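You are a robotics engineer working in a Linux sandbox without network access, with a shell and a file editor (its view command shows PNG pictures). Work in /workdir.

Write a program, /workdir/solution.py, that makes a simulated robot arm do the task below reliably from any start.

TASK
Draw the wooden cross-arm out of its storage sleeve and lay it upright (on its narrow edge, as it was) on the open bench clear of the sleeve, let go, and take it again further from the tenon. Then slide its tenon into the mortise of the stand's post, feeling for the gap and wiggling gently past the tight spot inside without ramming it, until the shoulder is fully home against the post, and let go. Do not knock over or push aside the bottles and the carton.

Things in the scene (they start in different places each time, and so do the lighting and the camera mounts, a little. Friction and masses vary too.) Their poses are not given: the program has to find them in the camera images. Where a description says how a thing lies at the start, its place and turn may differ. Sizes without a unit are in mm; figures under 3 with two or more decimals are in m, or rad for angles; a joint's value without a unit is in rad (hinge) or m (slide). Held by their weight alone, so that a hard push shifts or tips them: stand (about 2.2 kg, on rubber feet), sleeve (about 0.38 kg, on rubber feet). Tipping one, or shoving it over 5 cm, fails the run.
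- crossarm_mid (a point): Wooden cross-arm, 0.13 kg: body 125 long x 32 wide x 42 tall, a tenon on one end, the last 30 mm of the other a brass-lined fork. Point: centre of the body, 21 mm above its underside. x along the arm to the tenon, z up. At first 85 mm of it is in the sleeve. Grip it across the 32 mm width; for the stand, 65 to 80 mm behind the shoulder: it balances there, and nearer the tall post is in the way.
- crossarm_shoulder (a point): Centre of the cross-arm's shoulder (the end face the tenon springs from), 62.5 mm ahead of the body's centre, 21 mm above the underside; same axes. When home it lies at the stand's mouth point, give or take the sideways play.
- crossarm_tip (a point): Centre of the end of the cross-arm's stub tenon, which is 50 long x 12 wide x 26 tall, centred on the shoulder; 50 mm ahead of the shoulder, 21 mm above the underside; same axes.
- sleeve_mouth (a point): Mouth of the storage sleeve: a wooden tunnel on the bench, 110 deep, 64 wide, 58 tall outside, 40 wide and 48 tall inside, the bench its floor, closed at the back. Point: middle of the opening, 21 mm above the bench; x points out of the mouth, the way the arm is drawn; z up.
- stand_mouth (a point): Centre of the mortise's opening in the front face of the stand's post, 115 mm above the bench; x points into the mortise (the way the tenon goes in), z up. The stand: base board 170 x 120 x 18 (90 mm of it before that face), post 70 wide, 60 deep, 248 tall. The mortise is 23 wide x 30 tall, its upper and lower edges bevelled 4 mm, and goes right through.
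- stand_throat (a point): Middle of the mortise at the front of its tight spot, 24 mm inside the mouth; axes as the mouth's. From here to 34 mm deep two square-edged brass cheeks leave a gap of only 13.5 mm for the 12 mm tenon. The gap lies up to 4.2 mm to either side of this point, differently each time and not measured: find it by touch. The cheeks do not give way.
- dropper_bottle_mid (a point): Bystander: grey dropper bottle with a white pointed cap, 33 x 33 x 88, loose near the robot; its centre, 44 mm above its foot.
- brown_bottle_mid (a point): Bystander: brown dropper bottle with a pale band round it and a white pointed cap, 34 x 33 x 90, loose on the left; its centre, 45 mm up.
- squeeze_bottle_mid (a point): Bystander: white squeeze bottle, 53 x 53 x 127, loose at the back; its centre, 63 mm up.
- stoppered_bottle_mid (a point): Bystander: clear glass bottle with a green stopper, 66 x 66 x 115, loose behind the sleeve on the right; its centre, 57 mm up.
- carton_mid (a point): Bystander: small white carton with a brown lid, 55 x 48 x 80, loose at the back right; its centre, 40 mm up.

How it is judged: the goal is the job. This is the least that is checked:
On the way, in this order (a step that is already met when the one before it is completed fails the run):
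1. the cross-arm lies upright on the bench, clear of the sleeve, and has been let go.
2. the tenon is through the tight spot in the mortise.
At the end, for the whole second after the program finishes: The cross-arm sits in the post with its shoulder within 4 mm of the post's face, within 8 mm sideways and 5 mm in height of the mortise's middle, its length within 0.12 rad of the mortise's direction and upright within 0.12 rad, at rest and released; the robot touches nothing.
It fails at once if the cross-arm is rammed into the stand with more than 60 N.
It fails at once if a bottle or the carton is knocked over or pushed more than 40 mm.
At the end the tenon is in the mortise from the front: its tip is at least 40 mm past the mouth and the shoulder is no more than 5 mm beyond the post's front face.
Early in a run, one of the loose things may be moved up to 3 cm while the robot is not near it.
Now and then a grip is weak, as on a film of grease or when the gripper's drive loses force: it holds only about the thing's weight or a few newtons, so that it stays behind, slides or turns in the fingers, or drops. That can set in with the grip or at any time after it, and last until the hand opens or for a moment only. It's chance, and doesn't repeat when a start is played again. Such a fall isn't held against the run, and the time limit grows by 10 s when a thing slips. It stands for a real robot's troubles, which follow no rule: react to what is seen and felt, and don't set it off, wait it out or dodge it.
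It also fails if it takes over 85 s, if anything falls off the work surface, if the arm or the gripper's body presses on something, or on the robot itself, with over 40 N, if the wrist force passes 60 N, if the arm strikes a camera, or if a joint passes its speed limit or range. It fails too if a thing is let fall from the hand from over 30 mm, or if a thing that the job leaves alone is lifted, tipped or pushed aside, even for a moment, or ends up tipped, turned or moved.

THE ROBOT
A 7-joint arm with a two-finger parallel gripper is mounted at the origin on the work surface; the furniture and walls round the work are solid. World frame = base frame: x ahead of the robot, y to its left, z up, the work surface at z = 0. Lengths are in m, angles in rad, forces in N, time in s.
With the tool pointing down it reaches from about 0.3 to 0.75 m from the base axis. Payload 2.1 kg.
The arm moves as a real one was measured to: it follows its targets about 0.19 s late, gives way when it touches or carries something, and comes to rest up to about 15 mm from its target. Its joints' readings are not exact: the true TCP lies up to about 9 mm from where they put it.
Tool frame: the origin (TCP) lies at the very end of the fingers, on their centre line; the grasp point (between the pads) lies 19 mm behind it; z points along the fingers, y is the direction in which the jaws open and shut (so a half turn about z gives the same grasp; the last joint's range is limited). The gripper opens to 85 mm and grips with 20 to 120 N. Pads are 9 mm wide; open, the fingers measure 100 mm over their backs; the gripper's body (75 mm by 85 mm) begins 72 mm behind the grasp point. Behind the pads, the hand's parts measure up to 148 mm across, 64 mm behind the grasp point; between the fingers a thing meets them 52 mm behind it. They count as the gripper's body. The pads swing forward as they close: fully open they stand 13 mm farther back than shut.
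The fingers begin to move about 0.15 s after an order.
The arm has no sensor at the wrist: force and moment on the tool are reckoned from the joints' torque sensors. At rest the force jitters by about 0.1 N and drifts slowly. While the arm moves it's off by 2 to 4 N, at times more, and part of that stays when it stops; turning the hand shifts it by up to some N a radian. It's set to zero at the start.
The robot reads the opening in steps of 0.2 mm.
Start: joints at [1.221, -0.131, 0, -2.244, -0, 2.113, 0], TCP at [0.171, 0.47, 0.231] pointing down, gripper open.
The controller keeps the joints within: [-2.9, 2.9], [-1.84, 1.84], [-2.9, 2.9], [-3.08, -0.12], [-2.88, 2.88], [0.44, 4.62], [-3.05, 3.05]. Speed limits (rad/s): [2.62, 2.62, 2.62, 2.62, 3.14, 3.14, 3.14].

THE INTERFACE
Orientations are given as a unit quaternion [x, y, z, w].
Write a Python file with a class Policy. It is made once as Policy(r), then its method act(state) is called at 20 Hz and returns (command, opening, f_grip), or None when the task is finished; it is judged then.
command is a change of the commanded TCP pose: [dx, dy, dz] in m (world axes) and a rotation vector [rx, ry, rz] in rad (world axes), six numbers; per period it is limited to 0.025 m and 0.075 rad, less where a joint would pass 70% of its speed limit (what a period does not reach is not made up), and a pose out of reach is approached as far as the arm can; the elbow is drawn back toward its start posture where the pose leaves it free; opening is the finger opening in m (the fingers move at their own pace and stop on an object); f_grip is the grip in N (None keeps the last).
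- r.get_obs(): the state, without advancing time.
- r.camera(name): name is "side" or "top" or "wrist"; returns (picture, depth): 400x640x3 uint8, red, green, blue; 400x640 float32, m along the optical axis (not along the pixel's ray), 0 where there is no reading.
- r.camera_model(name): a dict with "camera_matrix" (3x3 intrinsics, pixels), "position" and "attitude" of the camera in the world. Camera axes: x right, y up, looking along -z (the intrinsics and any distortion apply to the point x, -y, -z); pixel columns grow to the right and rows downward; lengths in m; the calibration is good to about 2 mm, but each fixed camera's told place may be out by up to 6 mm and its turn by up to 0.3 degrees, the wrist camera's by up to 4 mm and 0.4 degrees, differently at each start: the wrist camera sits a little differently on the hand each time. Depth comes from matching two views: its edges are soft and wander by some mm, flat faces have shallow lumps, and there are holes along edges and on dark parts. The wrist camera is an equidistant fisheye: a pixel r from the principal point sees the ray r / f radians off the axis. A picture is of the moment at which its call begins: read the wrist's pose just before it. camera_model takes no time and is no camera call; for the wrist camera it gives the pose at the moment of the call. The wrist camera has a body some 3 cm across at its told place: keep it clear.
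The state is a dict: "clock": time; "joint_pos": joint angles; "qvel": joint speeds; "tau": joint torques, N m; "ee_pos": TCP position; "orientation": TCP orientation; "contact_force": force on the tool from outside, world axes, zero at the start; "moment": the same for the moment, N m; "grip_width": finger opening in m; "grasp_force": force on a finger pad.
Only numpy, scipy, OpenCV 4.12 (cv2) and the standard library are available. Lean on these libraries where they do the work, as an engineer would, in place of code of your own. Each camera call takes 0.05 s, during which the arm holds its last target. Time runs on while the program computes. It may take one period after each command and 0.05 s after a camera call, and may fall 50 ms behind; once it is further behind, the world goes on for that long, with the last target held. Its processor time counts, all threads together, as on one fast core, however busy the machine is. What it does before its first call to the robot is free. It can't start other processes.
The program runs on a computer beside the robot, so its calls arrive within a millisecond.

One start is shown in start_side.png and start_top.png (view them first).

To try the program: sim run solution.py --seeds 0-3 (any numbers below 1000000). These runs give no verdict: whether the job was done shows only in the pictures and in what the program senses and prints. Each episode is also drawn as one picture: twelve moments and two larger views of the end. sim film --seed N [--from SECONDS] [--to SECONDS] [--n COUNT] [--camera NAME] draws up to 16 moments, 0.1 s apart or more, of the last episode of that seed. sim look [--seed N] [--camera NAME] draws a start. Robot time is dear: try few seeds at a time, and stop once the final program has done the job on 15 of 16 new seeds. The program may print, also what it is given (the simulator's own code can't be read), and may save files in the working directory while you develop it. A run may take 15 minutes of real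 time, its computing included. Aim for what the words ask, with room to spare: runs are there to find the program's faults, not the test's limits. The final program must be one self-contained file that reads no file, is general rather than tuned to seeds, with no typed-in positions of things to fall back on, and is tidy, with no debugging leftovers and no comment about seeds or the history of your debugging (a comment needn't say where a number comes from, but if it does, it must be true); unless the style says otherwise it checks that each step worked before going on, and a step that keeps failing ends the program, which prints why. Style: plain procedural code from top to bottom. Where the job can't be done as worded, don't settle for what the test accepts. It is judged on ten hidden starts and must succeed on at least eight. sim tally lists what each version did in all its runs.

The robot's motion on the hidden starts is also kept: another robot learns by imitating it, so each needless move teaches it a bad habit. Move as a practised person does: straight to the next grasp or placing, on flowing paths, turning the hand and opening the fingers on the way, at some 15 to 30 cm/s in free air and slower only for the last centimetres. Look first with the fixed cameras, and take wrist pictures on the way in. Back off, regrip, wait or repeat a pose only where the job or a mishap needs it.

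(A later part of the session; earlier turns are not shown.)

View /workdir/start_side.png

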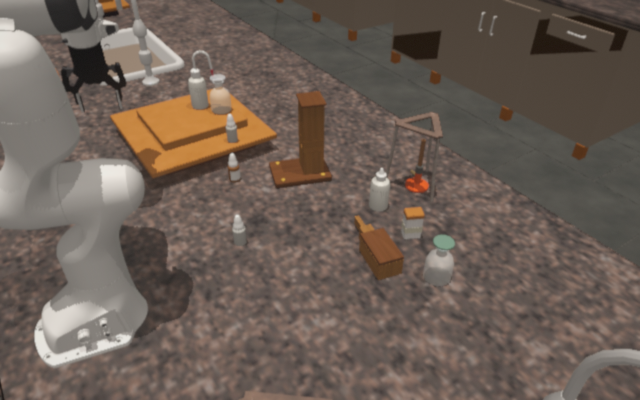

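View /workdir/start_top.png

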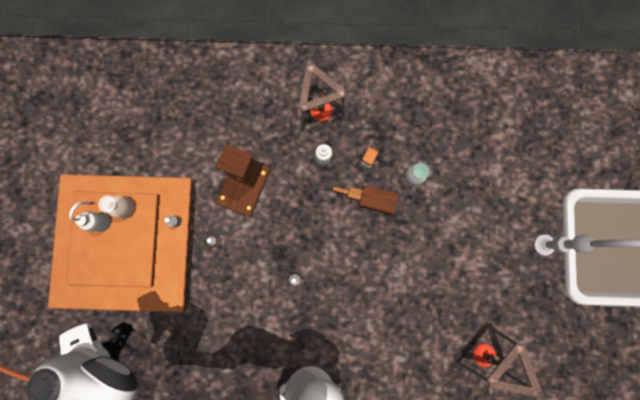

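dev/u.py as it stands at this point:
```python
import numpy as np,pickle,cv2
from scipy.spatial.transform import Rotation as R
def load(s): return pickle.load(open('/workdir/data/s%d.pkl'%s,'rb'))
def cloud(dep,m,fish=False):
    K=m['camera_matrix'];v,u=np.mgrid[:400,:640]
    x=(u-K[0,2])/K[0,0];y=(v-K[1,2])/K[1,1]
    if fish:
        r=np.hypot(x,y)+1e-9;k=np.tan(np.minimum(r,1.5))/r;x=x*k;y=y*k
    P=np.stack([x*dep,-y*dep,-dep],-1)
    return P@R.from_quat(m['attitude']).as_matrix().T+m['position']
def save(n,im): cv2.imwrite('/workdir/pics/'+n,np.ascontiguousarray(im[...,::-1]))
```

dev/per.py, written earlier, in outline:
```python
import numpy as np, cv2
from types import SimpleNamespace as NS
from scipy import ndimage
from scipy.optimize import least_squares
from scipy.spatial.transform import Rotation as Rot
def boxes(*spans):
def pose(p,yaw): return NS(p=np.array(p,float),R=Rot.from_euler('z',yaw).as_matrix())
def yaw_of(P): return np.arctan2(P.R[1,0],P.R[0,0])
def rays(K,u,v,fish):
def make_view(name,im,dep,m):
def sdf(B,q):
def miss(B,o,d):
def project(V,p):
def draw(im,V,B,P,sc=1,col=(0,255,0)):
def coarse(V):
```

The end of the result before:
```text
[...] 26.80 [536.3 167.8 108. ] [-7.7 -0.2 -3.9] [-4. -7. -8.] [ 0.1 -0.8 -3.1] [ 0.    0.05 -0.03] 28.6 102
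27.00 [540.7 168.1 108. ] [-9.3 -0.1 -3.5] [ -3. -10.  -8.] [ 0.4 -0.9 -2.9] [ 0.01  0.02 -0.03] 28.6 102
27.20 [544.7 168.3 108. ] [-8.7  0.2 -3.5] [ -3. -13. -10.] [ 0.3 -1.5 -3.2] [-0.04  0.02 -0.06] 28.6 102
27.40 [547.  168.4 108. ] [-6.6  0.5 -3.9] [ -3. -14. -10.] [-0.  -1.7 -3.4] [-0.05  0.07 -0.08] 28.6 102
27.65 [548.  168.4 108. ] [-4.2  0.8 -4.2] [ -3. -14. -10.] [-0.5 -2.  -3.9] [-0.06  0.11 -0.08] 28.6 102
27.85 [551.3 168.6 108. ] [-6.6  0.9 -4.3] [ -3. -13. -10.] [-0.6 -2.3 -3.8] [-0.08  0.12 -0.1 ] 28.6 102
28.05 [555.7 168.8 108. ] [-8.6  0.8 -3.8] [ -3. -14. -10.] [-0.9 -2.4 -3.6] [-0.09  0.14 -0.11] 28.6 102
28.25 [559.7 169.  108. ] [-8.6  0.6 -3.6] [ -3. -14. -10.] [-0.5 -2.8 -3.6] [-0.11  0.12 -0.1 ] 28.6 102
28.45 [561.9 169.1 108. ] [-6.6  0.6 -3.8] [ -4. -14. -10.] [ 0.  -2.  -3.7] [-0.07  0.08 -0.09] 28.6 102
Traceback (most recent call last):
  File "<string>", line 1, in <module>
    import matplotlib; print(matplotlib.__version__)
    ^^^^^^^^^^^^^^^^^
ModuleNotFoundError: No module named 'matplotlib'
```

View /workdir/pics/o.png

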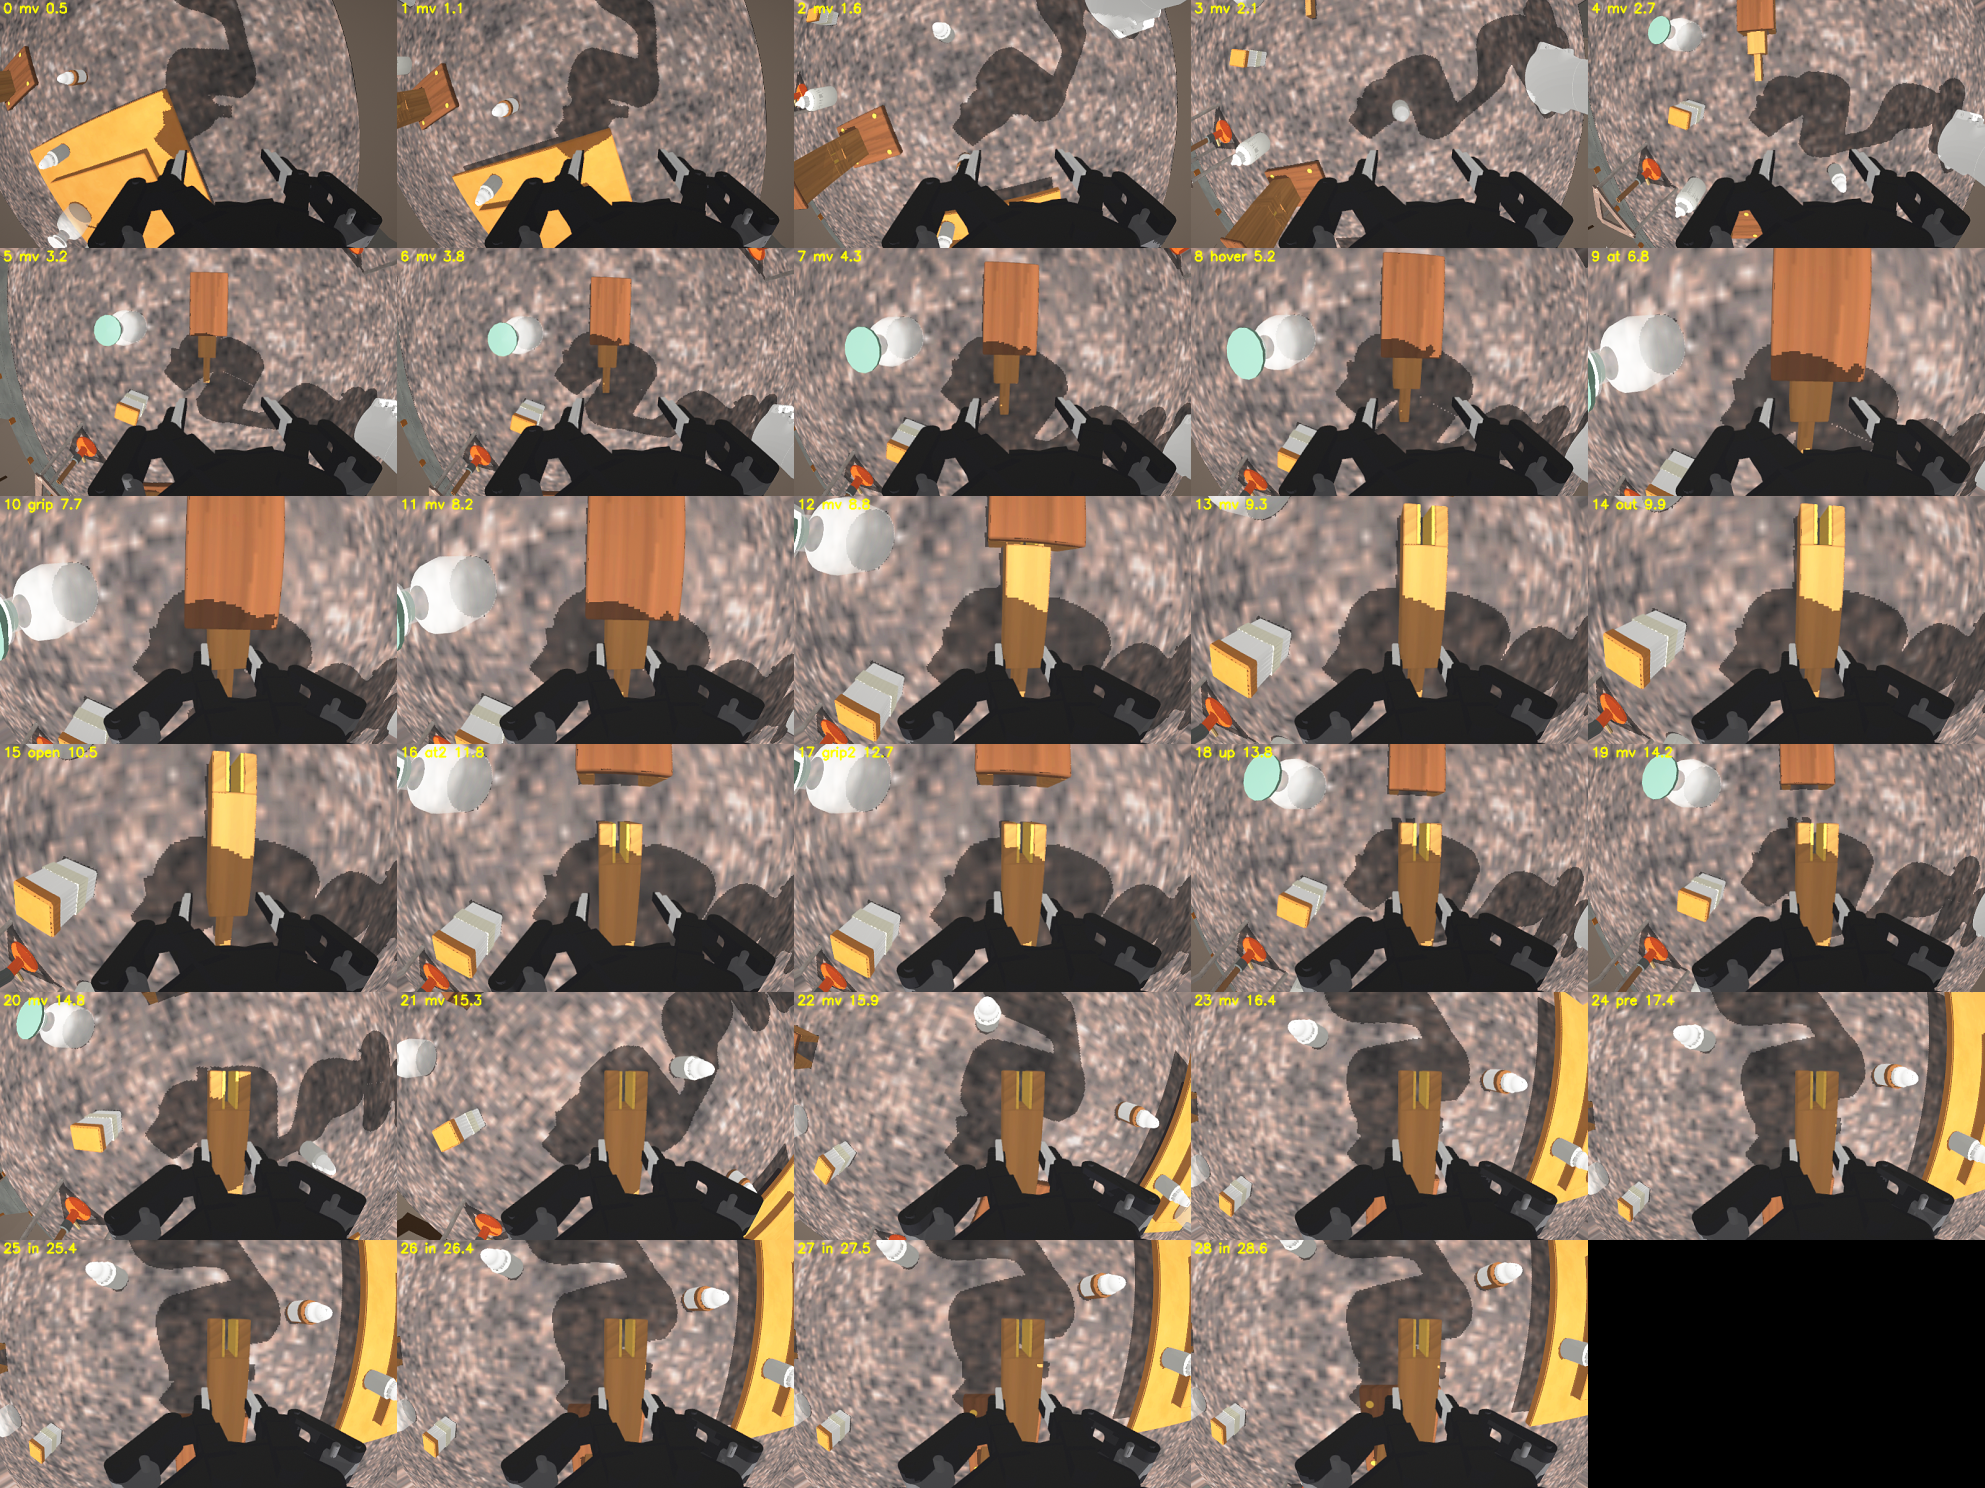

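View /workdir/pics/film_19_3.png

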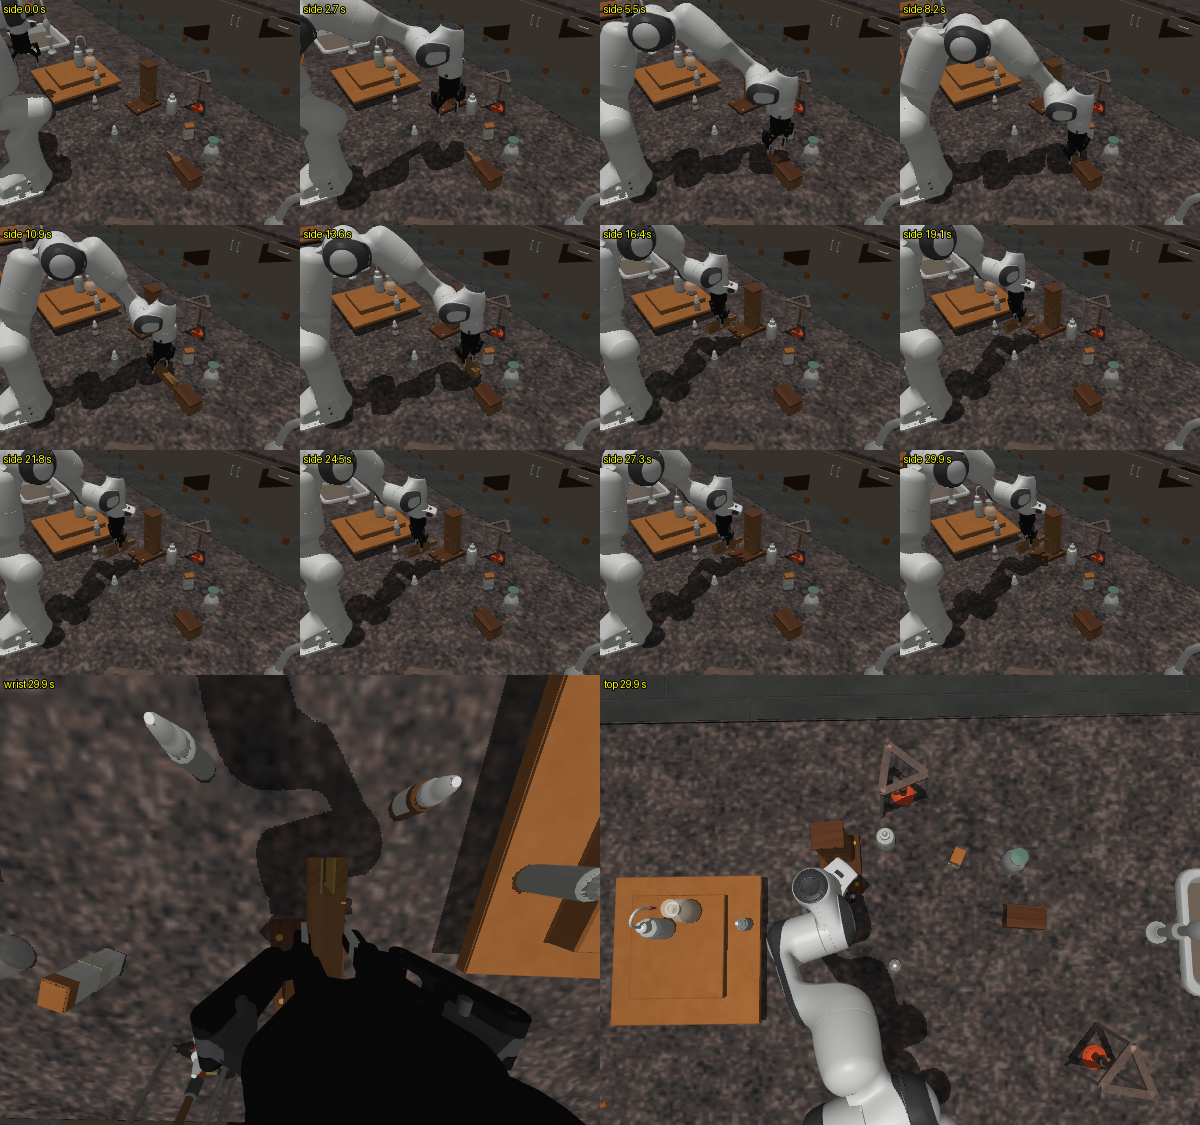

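```bash
cd /workdir/dev; cat > a2.py <<'E'
from u import *
from per import *
log,pics,(st,a)=pickle.load(open('../data/sv.pkl','rb'))
for s,p,q,op in log:
    if 7.1<s['clock']<8.6 or 12.1<s['clock']<13.5 or 9.9<s['clock']<10.4:print('%.2f'%s['clock'],op,round(s['grip_width']*1e3,1),round(s['grasp_force']),end=' | ')
rows=[]
for ids in ((1,2),(3,14),(24,28)):
  row=[]
  for i in ids:
    tag,o,m,(im,dep)=pics[i];V=make_view('wrist',im,dep,m)
    x=cv2.resize(im,None,fx=1.6,fy=1.6,interpolation=cv2.INTER_CUBIC)
    if i in(1,3,24,28):draw(x,V,STAND,st,1.6)
    row.append(x)
  rows.append(np.hstack(row))
save('o.png',np.vstack(rows))
print()
for tag,o,m,(im,dep) in pics:
    V=make_view('wrist',im,dep,m);b=V.pts[::4,::4][dep[::4,::4]>0];b=b[(abs(b[:,2])<.012)&(np.linalg.norm(b[:,:2]-V.eye[:2],axis=1)<.3)]
    A=np.c_[b[:,:2]-V.eye[:2],np.ones(len(b))];c=np.linalg.lstsq(A,b[:,2],rcond=None)[0];k=abs(A@c-b[:,2])<.003;c=np.linalg.lstsq(A[k],b[k,2],rcond=None)[0]
    print(tag,V.eye.round(3),(c*1e3).round(1),(A@c-b[:,2])[k].std().round(5))
E
python3 a2.py
```

View /workdir/pics/o.png

```text
7.15 0 56.5 0 | 7.20 0 49.1 0 | 7.25 0 41.6 0 | 7.30 0 34.0 0 | 7.35 0 29.2 99 | 7.40 0 29.2 99 | 7.45 0 29.2 99 | 7.50 0 29.2 99 | 7.55 0 29.2 99 | 7.60 0 29.2 99 | 7.65 0 29.2 99 | 7.70 0 29.2 99 | 7.80 0 29.2 99 | 7.85 0 31.0 32 | 7.90 0 31.6 13 | 7.95 0 31.6 12 | 8.00 0 31.6 11 | 8.05 0 31.6 11 | 8.10 0 31.6 11 | 8.15 0 31.6 11 | 8.20 0 31.6 11 | 8.30 0 31.6 11 | 8.35 0 31.6 11 | 8.40 0 29.2 99 | 8.45 0 29.2 99 | 8.50 0 29.2 99 | 8.55 0 29.2 99 | 10.00 0.06 29.2 99 | 10.05 0.06 29.2 99 | 10.10 0.06 29.2 99 | 10.15 0.06 35.3 0 | 10.20 0.06 42.7 0 | 10.25 0.06 50.2 0 | 10.30 0.06 57.6 0 | 10.35 0.06 59.9 0 | 12.15 0 46.7 0 | 12.20 0 39.1 0 | 12.25 0 31.6 8 | 12.30 0 28.7 99 | 12.35 0 28.7 99 | 12.40 0 28.7 100 | 12.45 0 28.7 99 | 12.50 0 29.3 81 | 12.55 0 31.2 25 | 12.60 0 31.3 23 | 12.65 0 31.3 22 | 12.70 0 31.3 22 | 12.80 0 31.3 22 | 12.85 0 31.3 22 | 12.90 0 31.3 22 | 12.95 0 31.3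 22 | 13.00 0 31.3 22 | 13.05 0 31.3 22 | 13.10 0 31.3 22 | 13.15 0 31.3 21 | 13.20 0 28.6 102 | 13.25 0 28.6 102 | 13.30 0 28.6 102 | 13.35 0 28.6 102 | 13.40 0 28.6 102 | 13.45 0 28.6 102 | 
mv [0.174 0.386 0.396] [16.1  0.1  0.1] 0.00088
mv [0.233 0.287 0.395] [13.9 -1.6 -0.1] 0.00088
mv [0.317 0.119 0.392] [10.7 -4.4 -0.5] 0.00087
mv [ 0.392 -0.068  0.387] [ 6.5 -7.1 -0.8] 0.00087
mv [ 0.465 -0.225  0.386] [ 2.  -8.5 -0.3] 0.00088
mv [ 0.519 -0.323  0.385] [-0.1 -8.8  1. ] 0.00087
mv [ 0.533 -0.336  0.365] [-0.3 -9.7  1.6] 0.00085
mv [ 0.534 -0.336  0.282] [ 0.5 -9.5  2.4] 0.00076
hover [ 0.535 -0.338  0.255] [ 0.3 -9.6  2.5] 0.00075
at [ 0.534 -0.337  0.179] [ 0.9 -8.7  2.8] 0.00071
grip [ 0.535 -0.338  0.179] [ 0.9 -9.1  2.8] 0.0007
mv [ 0.538 -0.331  0.179] [ 0.9 -9.3  2.7] 0.0007
mv [ 0.545 -0.281  0.178] [ 2.1 -9.1  2.5] 0.00069
mv [ 0.548 -0.227  0.178] [ 3.2 -8.6  2.4] 0.00071
out [ 0.548 -0.217  0.178] [ 3.3 -8.6  2.3] 0.0007
open [ 0.547 -0.217  0.177] [ 3.4 -8.6  2.4] 0.00072
at2 [ 0.535 -0.268  0.183] [ 2.6 -8.6  2.4] 0.00071
grip2 [ 0.536 -0.269  0.183] [ 2.6 -8.8  2.3] 0.0007
up [ 0.542 -0.27   0.275] [  2. -10.   2.] 0.00076
mv [ 0.539 -0.262  0.285] [  2.3 -10.7   2. ] 0.00077
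mv [ 0.519 -0.194  0.279] [  4.1 -11.    1.9] 0.00076
mv [ 0.482 -0.079  0.278] [  6.5 -11.7   1.5] 0.00076
mv [0.449 0.044 0.277] [  8.6 -12.2   0.9] 0.00075
mv [0.427 0.125 0.278] [  9.4 -12.4   0.6] 0.00076
pre [0.426 0.138 0.276] [  9.4 -12.4   0.6] 0.00075
in [0.439 0.141 0.276] [  9.8 -12.3   0.7] 0.00075
in [0.454 0.143 0.274] [  9.7 -12.4   0.8] 0.00075
in [0.469 0.145 0.273] [  9.8 -12.6   0.9] 0.00075
in [0.484 0.146 0.273] [ 10.1 -13.1   1. ] 0.00074
```

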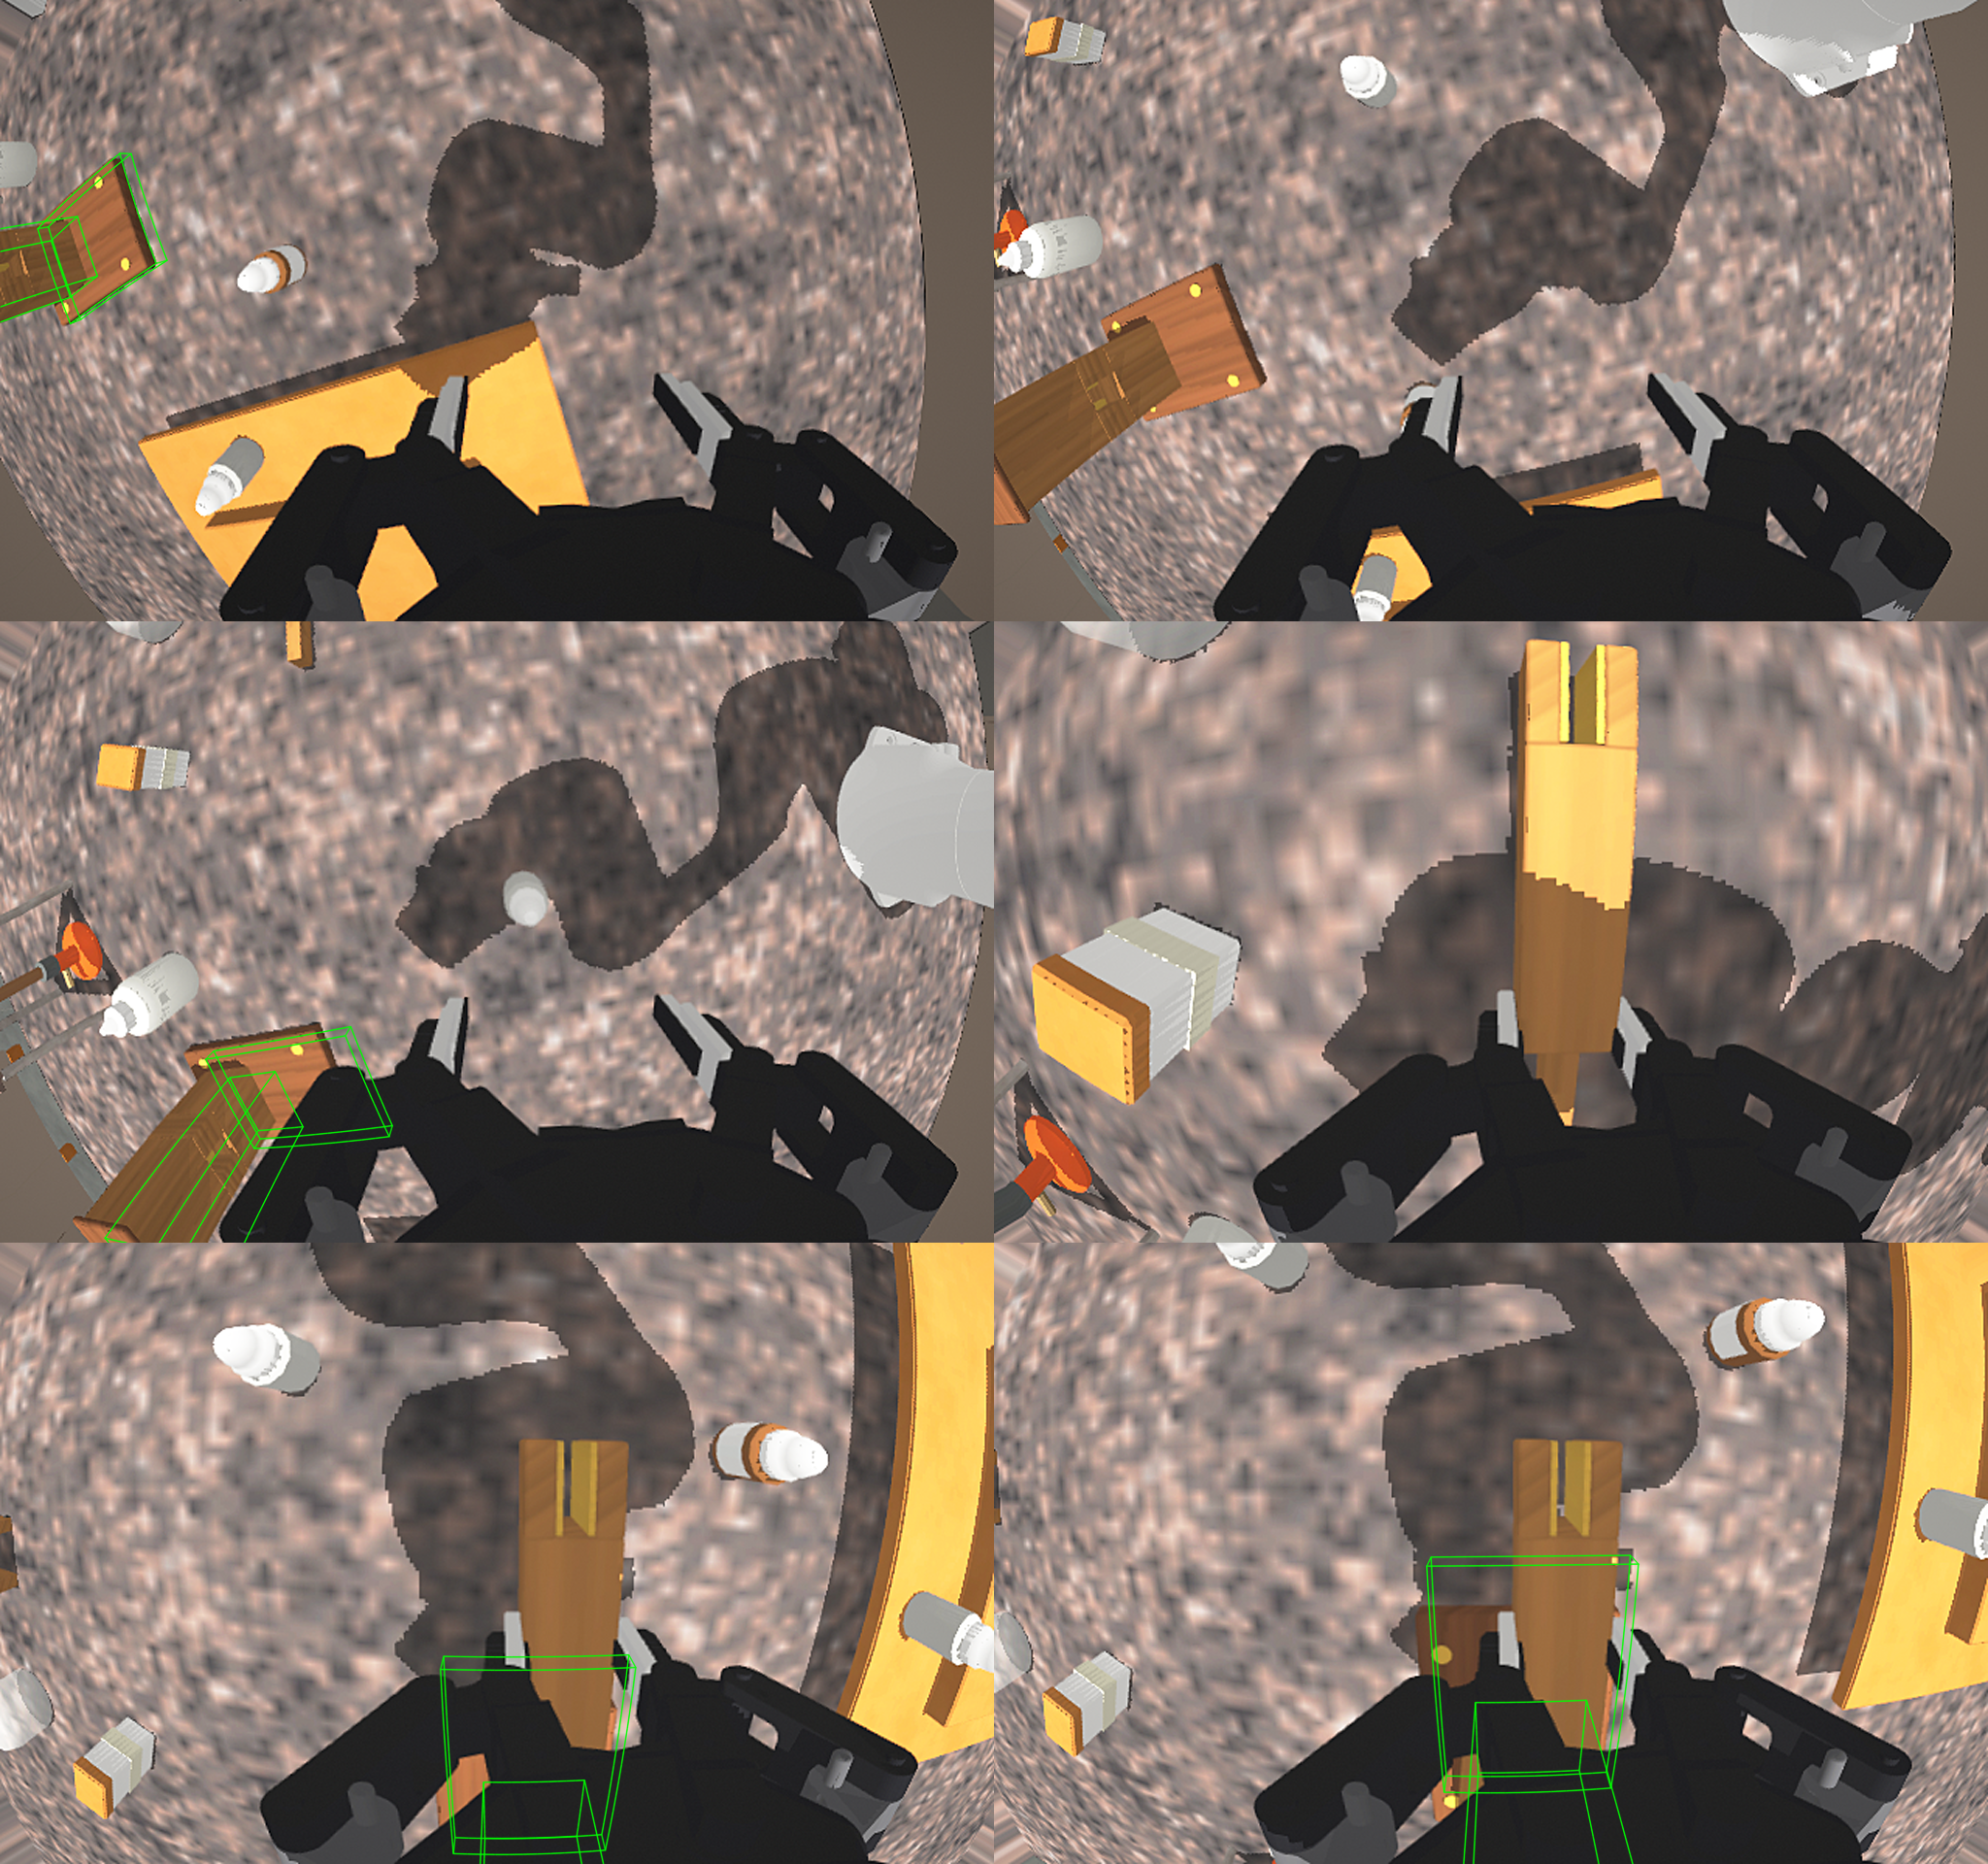

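```bash
cd /workdir/dev; cat > a3.py <<'E'
from u import *
from per import *
log,pics,(st,a)=pickle.load(open('../data/sv.pkl','rb'))
t=np.array([l[0]['clock'] for l in log]);y=np.array([l[0]['ee_pos'] for l in log]);u=np.array([l[1] for l in log])
yr=np.unwrap([np.arctan2(*R.from_quat(l[0]['orientation']).as_matrix()[[1,0],0]) for l in log]);ur=np.unwrap([np.arctan2(*R.from_quat(l[2]).as_matrix()[[1,0],0]) for l in log])
tt=np.arange(0,t[-1],.005)
# command i is issued .05 before next state
ti=np.r_[t[1:]-.05,t[-1]]
def sim(u,t1,t2):
    U=u[np.clip(np.searchsorted(ti,tt+1e-6)-1,0,None)];x=z=U[0];o=[]
    for k in U:
        o.append(z);x=x+(k-x)*.005/t1;z=z+(x-z)*.005/t2
    return np.array(o)[np.minimum((t/.005).round().astype(int),len(tt)-1)]
for nm,uu,yy in(('y',u[:,1],y[:,1]),('z',u[:,2],y[:,2]),('x',u[:,0],y[:,0]),('yaw',ur,yr)):
  for t1,t2 in((.02,.16),(.05,.13),(.08,.1),(.05,.11),(.05,.15),(.08,.08),(.1,.1)):
    print(nm,t1,t2,np.std(sim(uu,t1,t2)-yy).round(4),end=' | ')
  print()
def fk(q):
    A=[0,0,0,.0825,-.0825,0,.088];D=[.333,0,.316,0,.384,0,0];al=np.array([0,-1,1,1,-1,1,1])*np.pi/2;T=np.eye(4)
    for a_,d,l,x in zip(A,D,al,q):
        M=np.eye(4);M[:3,:3]=R.from_euler('XZ',[l,x]).as_matrix();M[:3,3]=[a_,-np.sin(l)*d,np.cos(l)*d];T=T@M
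    return T
s=log[300][0];T=fk(s['joint_pos']);print(T[:3,:3].T@(s['ee_pos']-T[:3,3]),T[:3,:3].T@R.from_quat(s['orientation']).as_matrix())
for i in (100,160,300,400):print(log[i][0]['joint_pos'].round(2))
for s in range(16):
    d=load(s);(im,dep),m=d['top'];V=make_view('top',im,dep,m);st,a=coarse(V)
    h=V.pts[...,2]-np.median(V.pts[100:300,250:450,2]);lab,n=ndimage.label((h>.03)&(dep>0)&(V.wood==0))
    out=[]
    for i in range(1,n+1):
        k=lab==i
        if k.sum()>12:
            p=V.pts[k];c=p[:,:2].mean(0)
            if .25<c[0]<.78 and abs(c[1])<.38 and h[k].max()<.16 and np.linalg.norm(c-a.p[:2])<.25: out.append((((np.r_[c,.021]-a.p)@a.R)[:2]*1e3).round().astype(int).tolist())
    S=np.arange(0,.25,.005);dd=[sdf(STAND,(np.array([[.05+x,0,-.013]])@a.R.T+a.p-st.p)@st.R)[0] for x in S]
    print(s,'board hit after',[round(x,3) for x,q in zip(S,dd) if q<.006][:1],out)
    (im,dep),m=d['wrist'];g=im.astype(int)
    if s<16: cv2.imwrite('/tmp/p%d.png'%s,im[235:330,240:510,::-1])
cv2.imwrite('../pics/o.png',cv2.resize(np.vstack([np.hstack([cv2.imread('/tmp/p%d.png'%(i*4+j)) for j in range(4)]) for i in range(4)]),None,fx=1.7,fy=1.7))
E
python3 a3.py
```

View /workdir/pics/o.png

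```text
y 0.02 0.16 0.0061 | y 0.05 0.13 0.006 | y 0.08 0.1 0.006 | y 0.05 0.11 0.0076 | y 0.05 0.15 0.0046 | y 0.08 0.08 0.0076 | y 0.1 0.1 0.0045 | 
z 0.02 0.16 0.0041 | z 0.05 0.13 0.004 | z 0.08 0.1 0.0039 | z 0.05 0.11 0.0045 | z 0.05 0.15 0.0035 | z 0.08 0.08 0.0045 | z 0.1 0.1 0.0034 | 
x 0.02 0.16 0.0042 | x 0.05 0.13 0.0042 | x 0.08 0.1 0.0042 | x 0.05 0.11 0.0044 | x 0.05 0.15 0.0041 | x 0.08 0.08 0.0044 | x 0.1 0.1 0.0041 | 
yaw 0.02 0.16 0.014 | yaw 0.05 0.13 0.0139 | yaw 0.08 0.1 0.0139 | yaw 0.05 0.11 0.0169 | yaw 0.05 0.15 0.0113 | yaw 0.08 0.08 0.0168 | yaw 0.1 0.1 0.0112 | 
[ 3.87116653e-16 -7.97007433e-16  2.98426000e-01] [[ 1.00000000e+00 -2.56149321e-16  6.72969398e-17]
 [ 2.60577273e-16  1.00000000e+00 -1.98336150e-15]
 [-2.54514360e-16  2.02841857e-15  1.00000000e+00]]
[-0.14  0.32 -0.34 -2.08  0.16  2.35 -2.09]
[-0.32  0.43 -0.08 -2.13  0.07  2.54 -1.96]
[ 0.11  0.1   0.15 -2.31 -0.    2.4   0.06]
[ 0.28  0.13  0.04 -2.28 -0.01  2.4   0.27]
0 board hit after [] [[-124, -208], [6, -177], [-97, -33], [157, 95]]
1 board hit after [] [[13, -165]]
2 board hit after [] [[-60, -170], [113, 138]]
3 board hit after [] [[-57, -146], [-90, -34]]
4 board hit after [] [[131, -183], [2, -178]]
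5 board hit after [] [[61, -100], [168, -41]]
6 board hit after [] [[-193, -132], [-50, -105]]
7 board hit after [] [[160, 58]]
8 board hit after [np.float64(0.215)] [[80, -194], [-110, -151], [10, -132], [98, 163]]
9 board hit after [] [[-101, -210], [149, 6]]
10 board hit after [] [[-208, -65], [-63, -143], [125, 51]]
11 board hit after [] [[204, 130], [-118, -36]]
12 board hit after [] [[181, 114]]
13 board hit after [] [[-6, -192], [76, 140]]
14 board hit after [np.float64(0.08)] [[110, -182], [-5, -144], [-173, -104], [114, 189]]
15 board hit after [] [[-25, -201], [-114, -35], [194, 99]]
```

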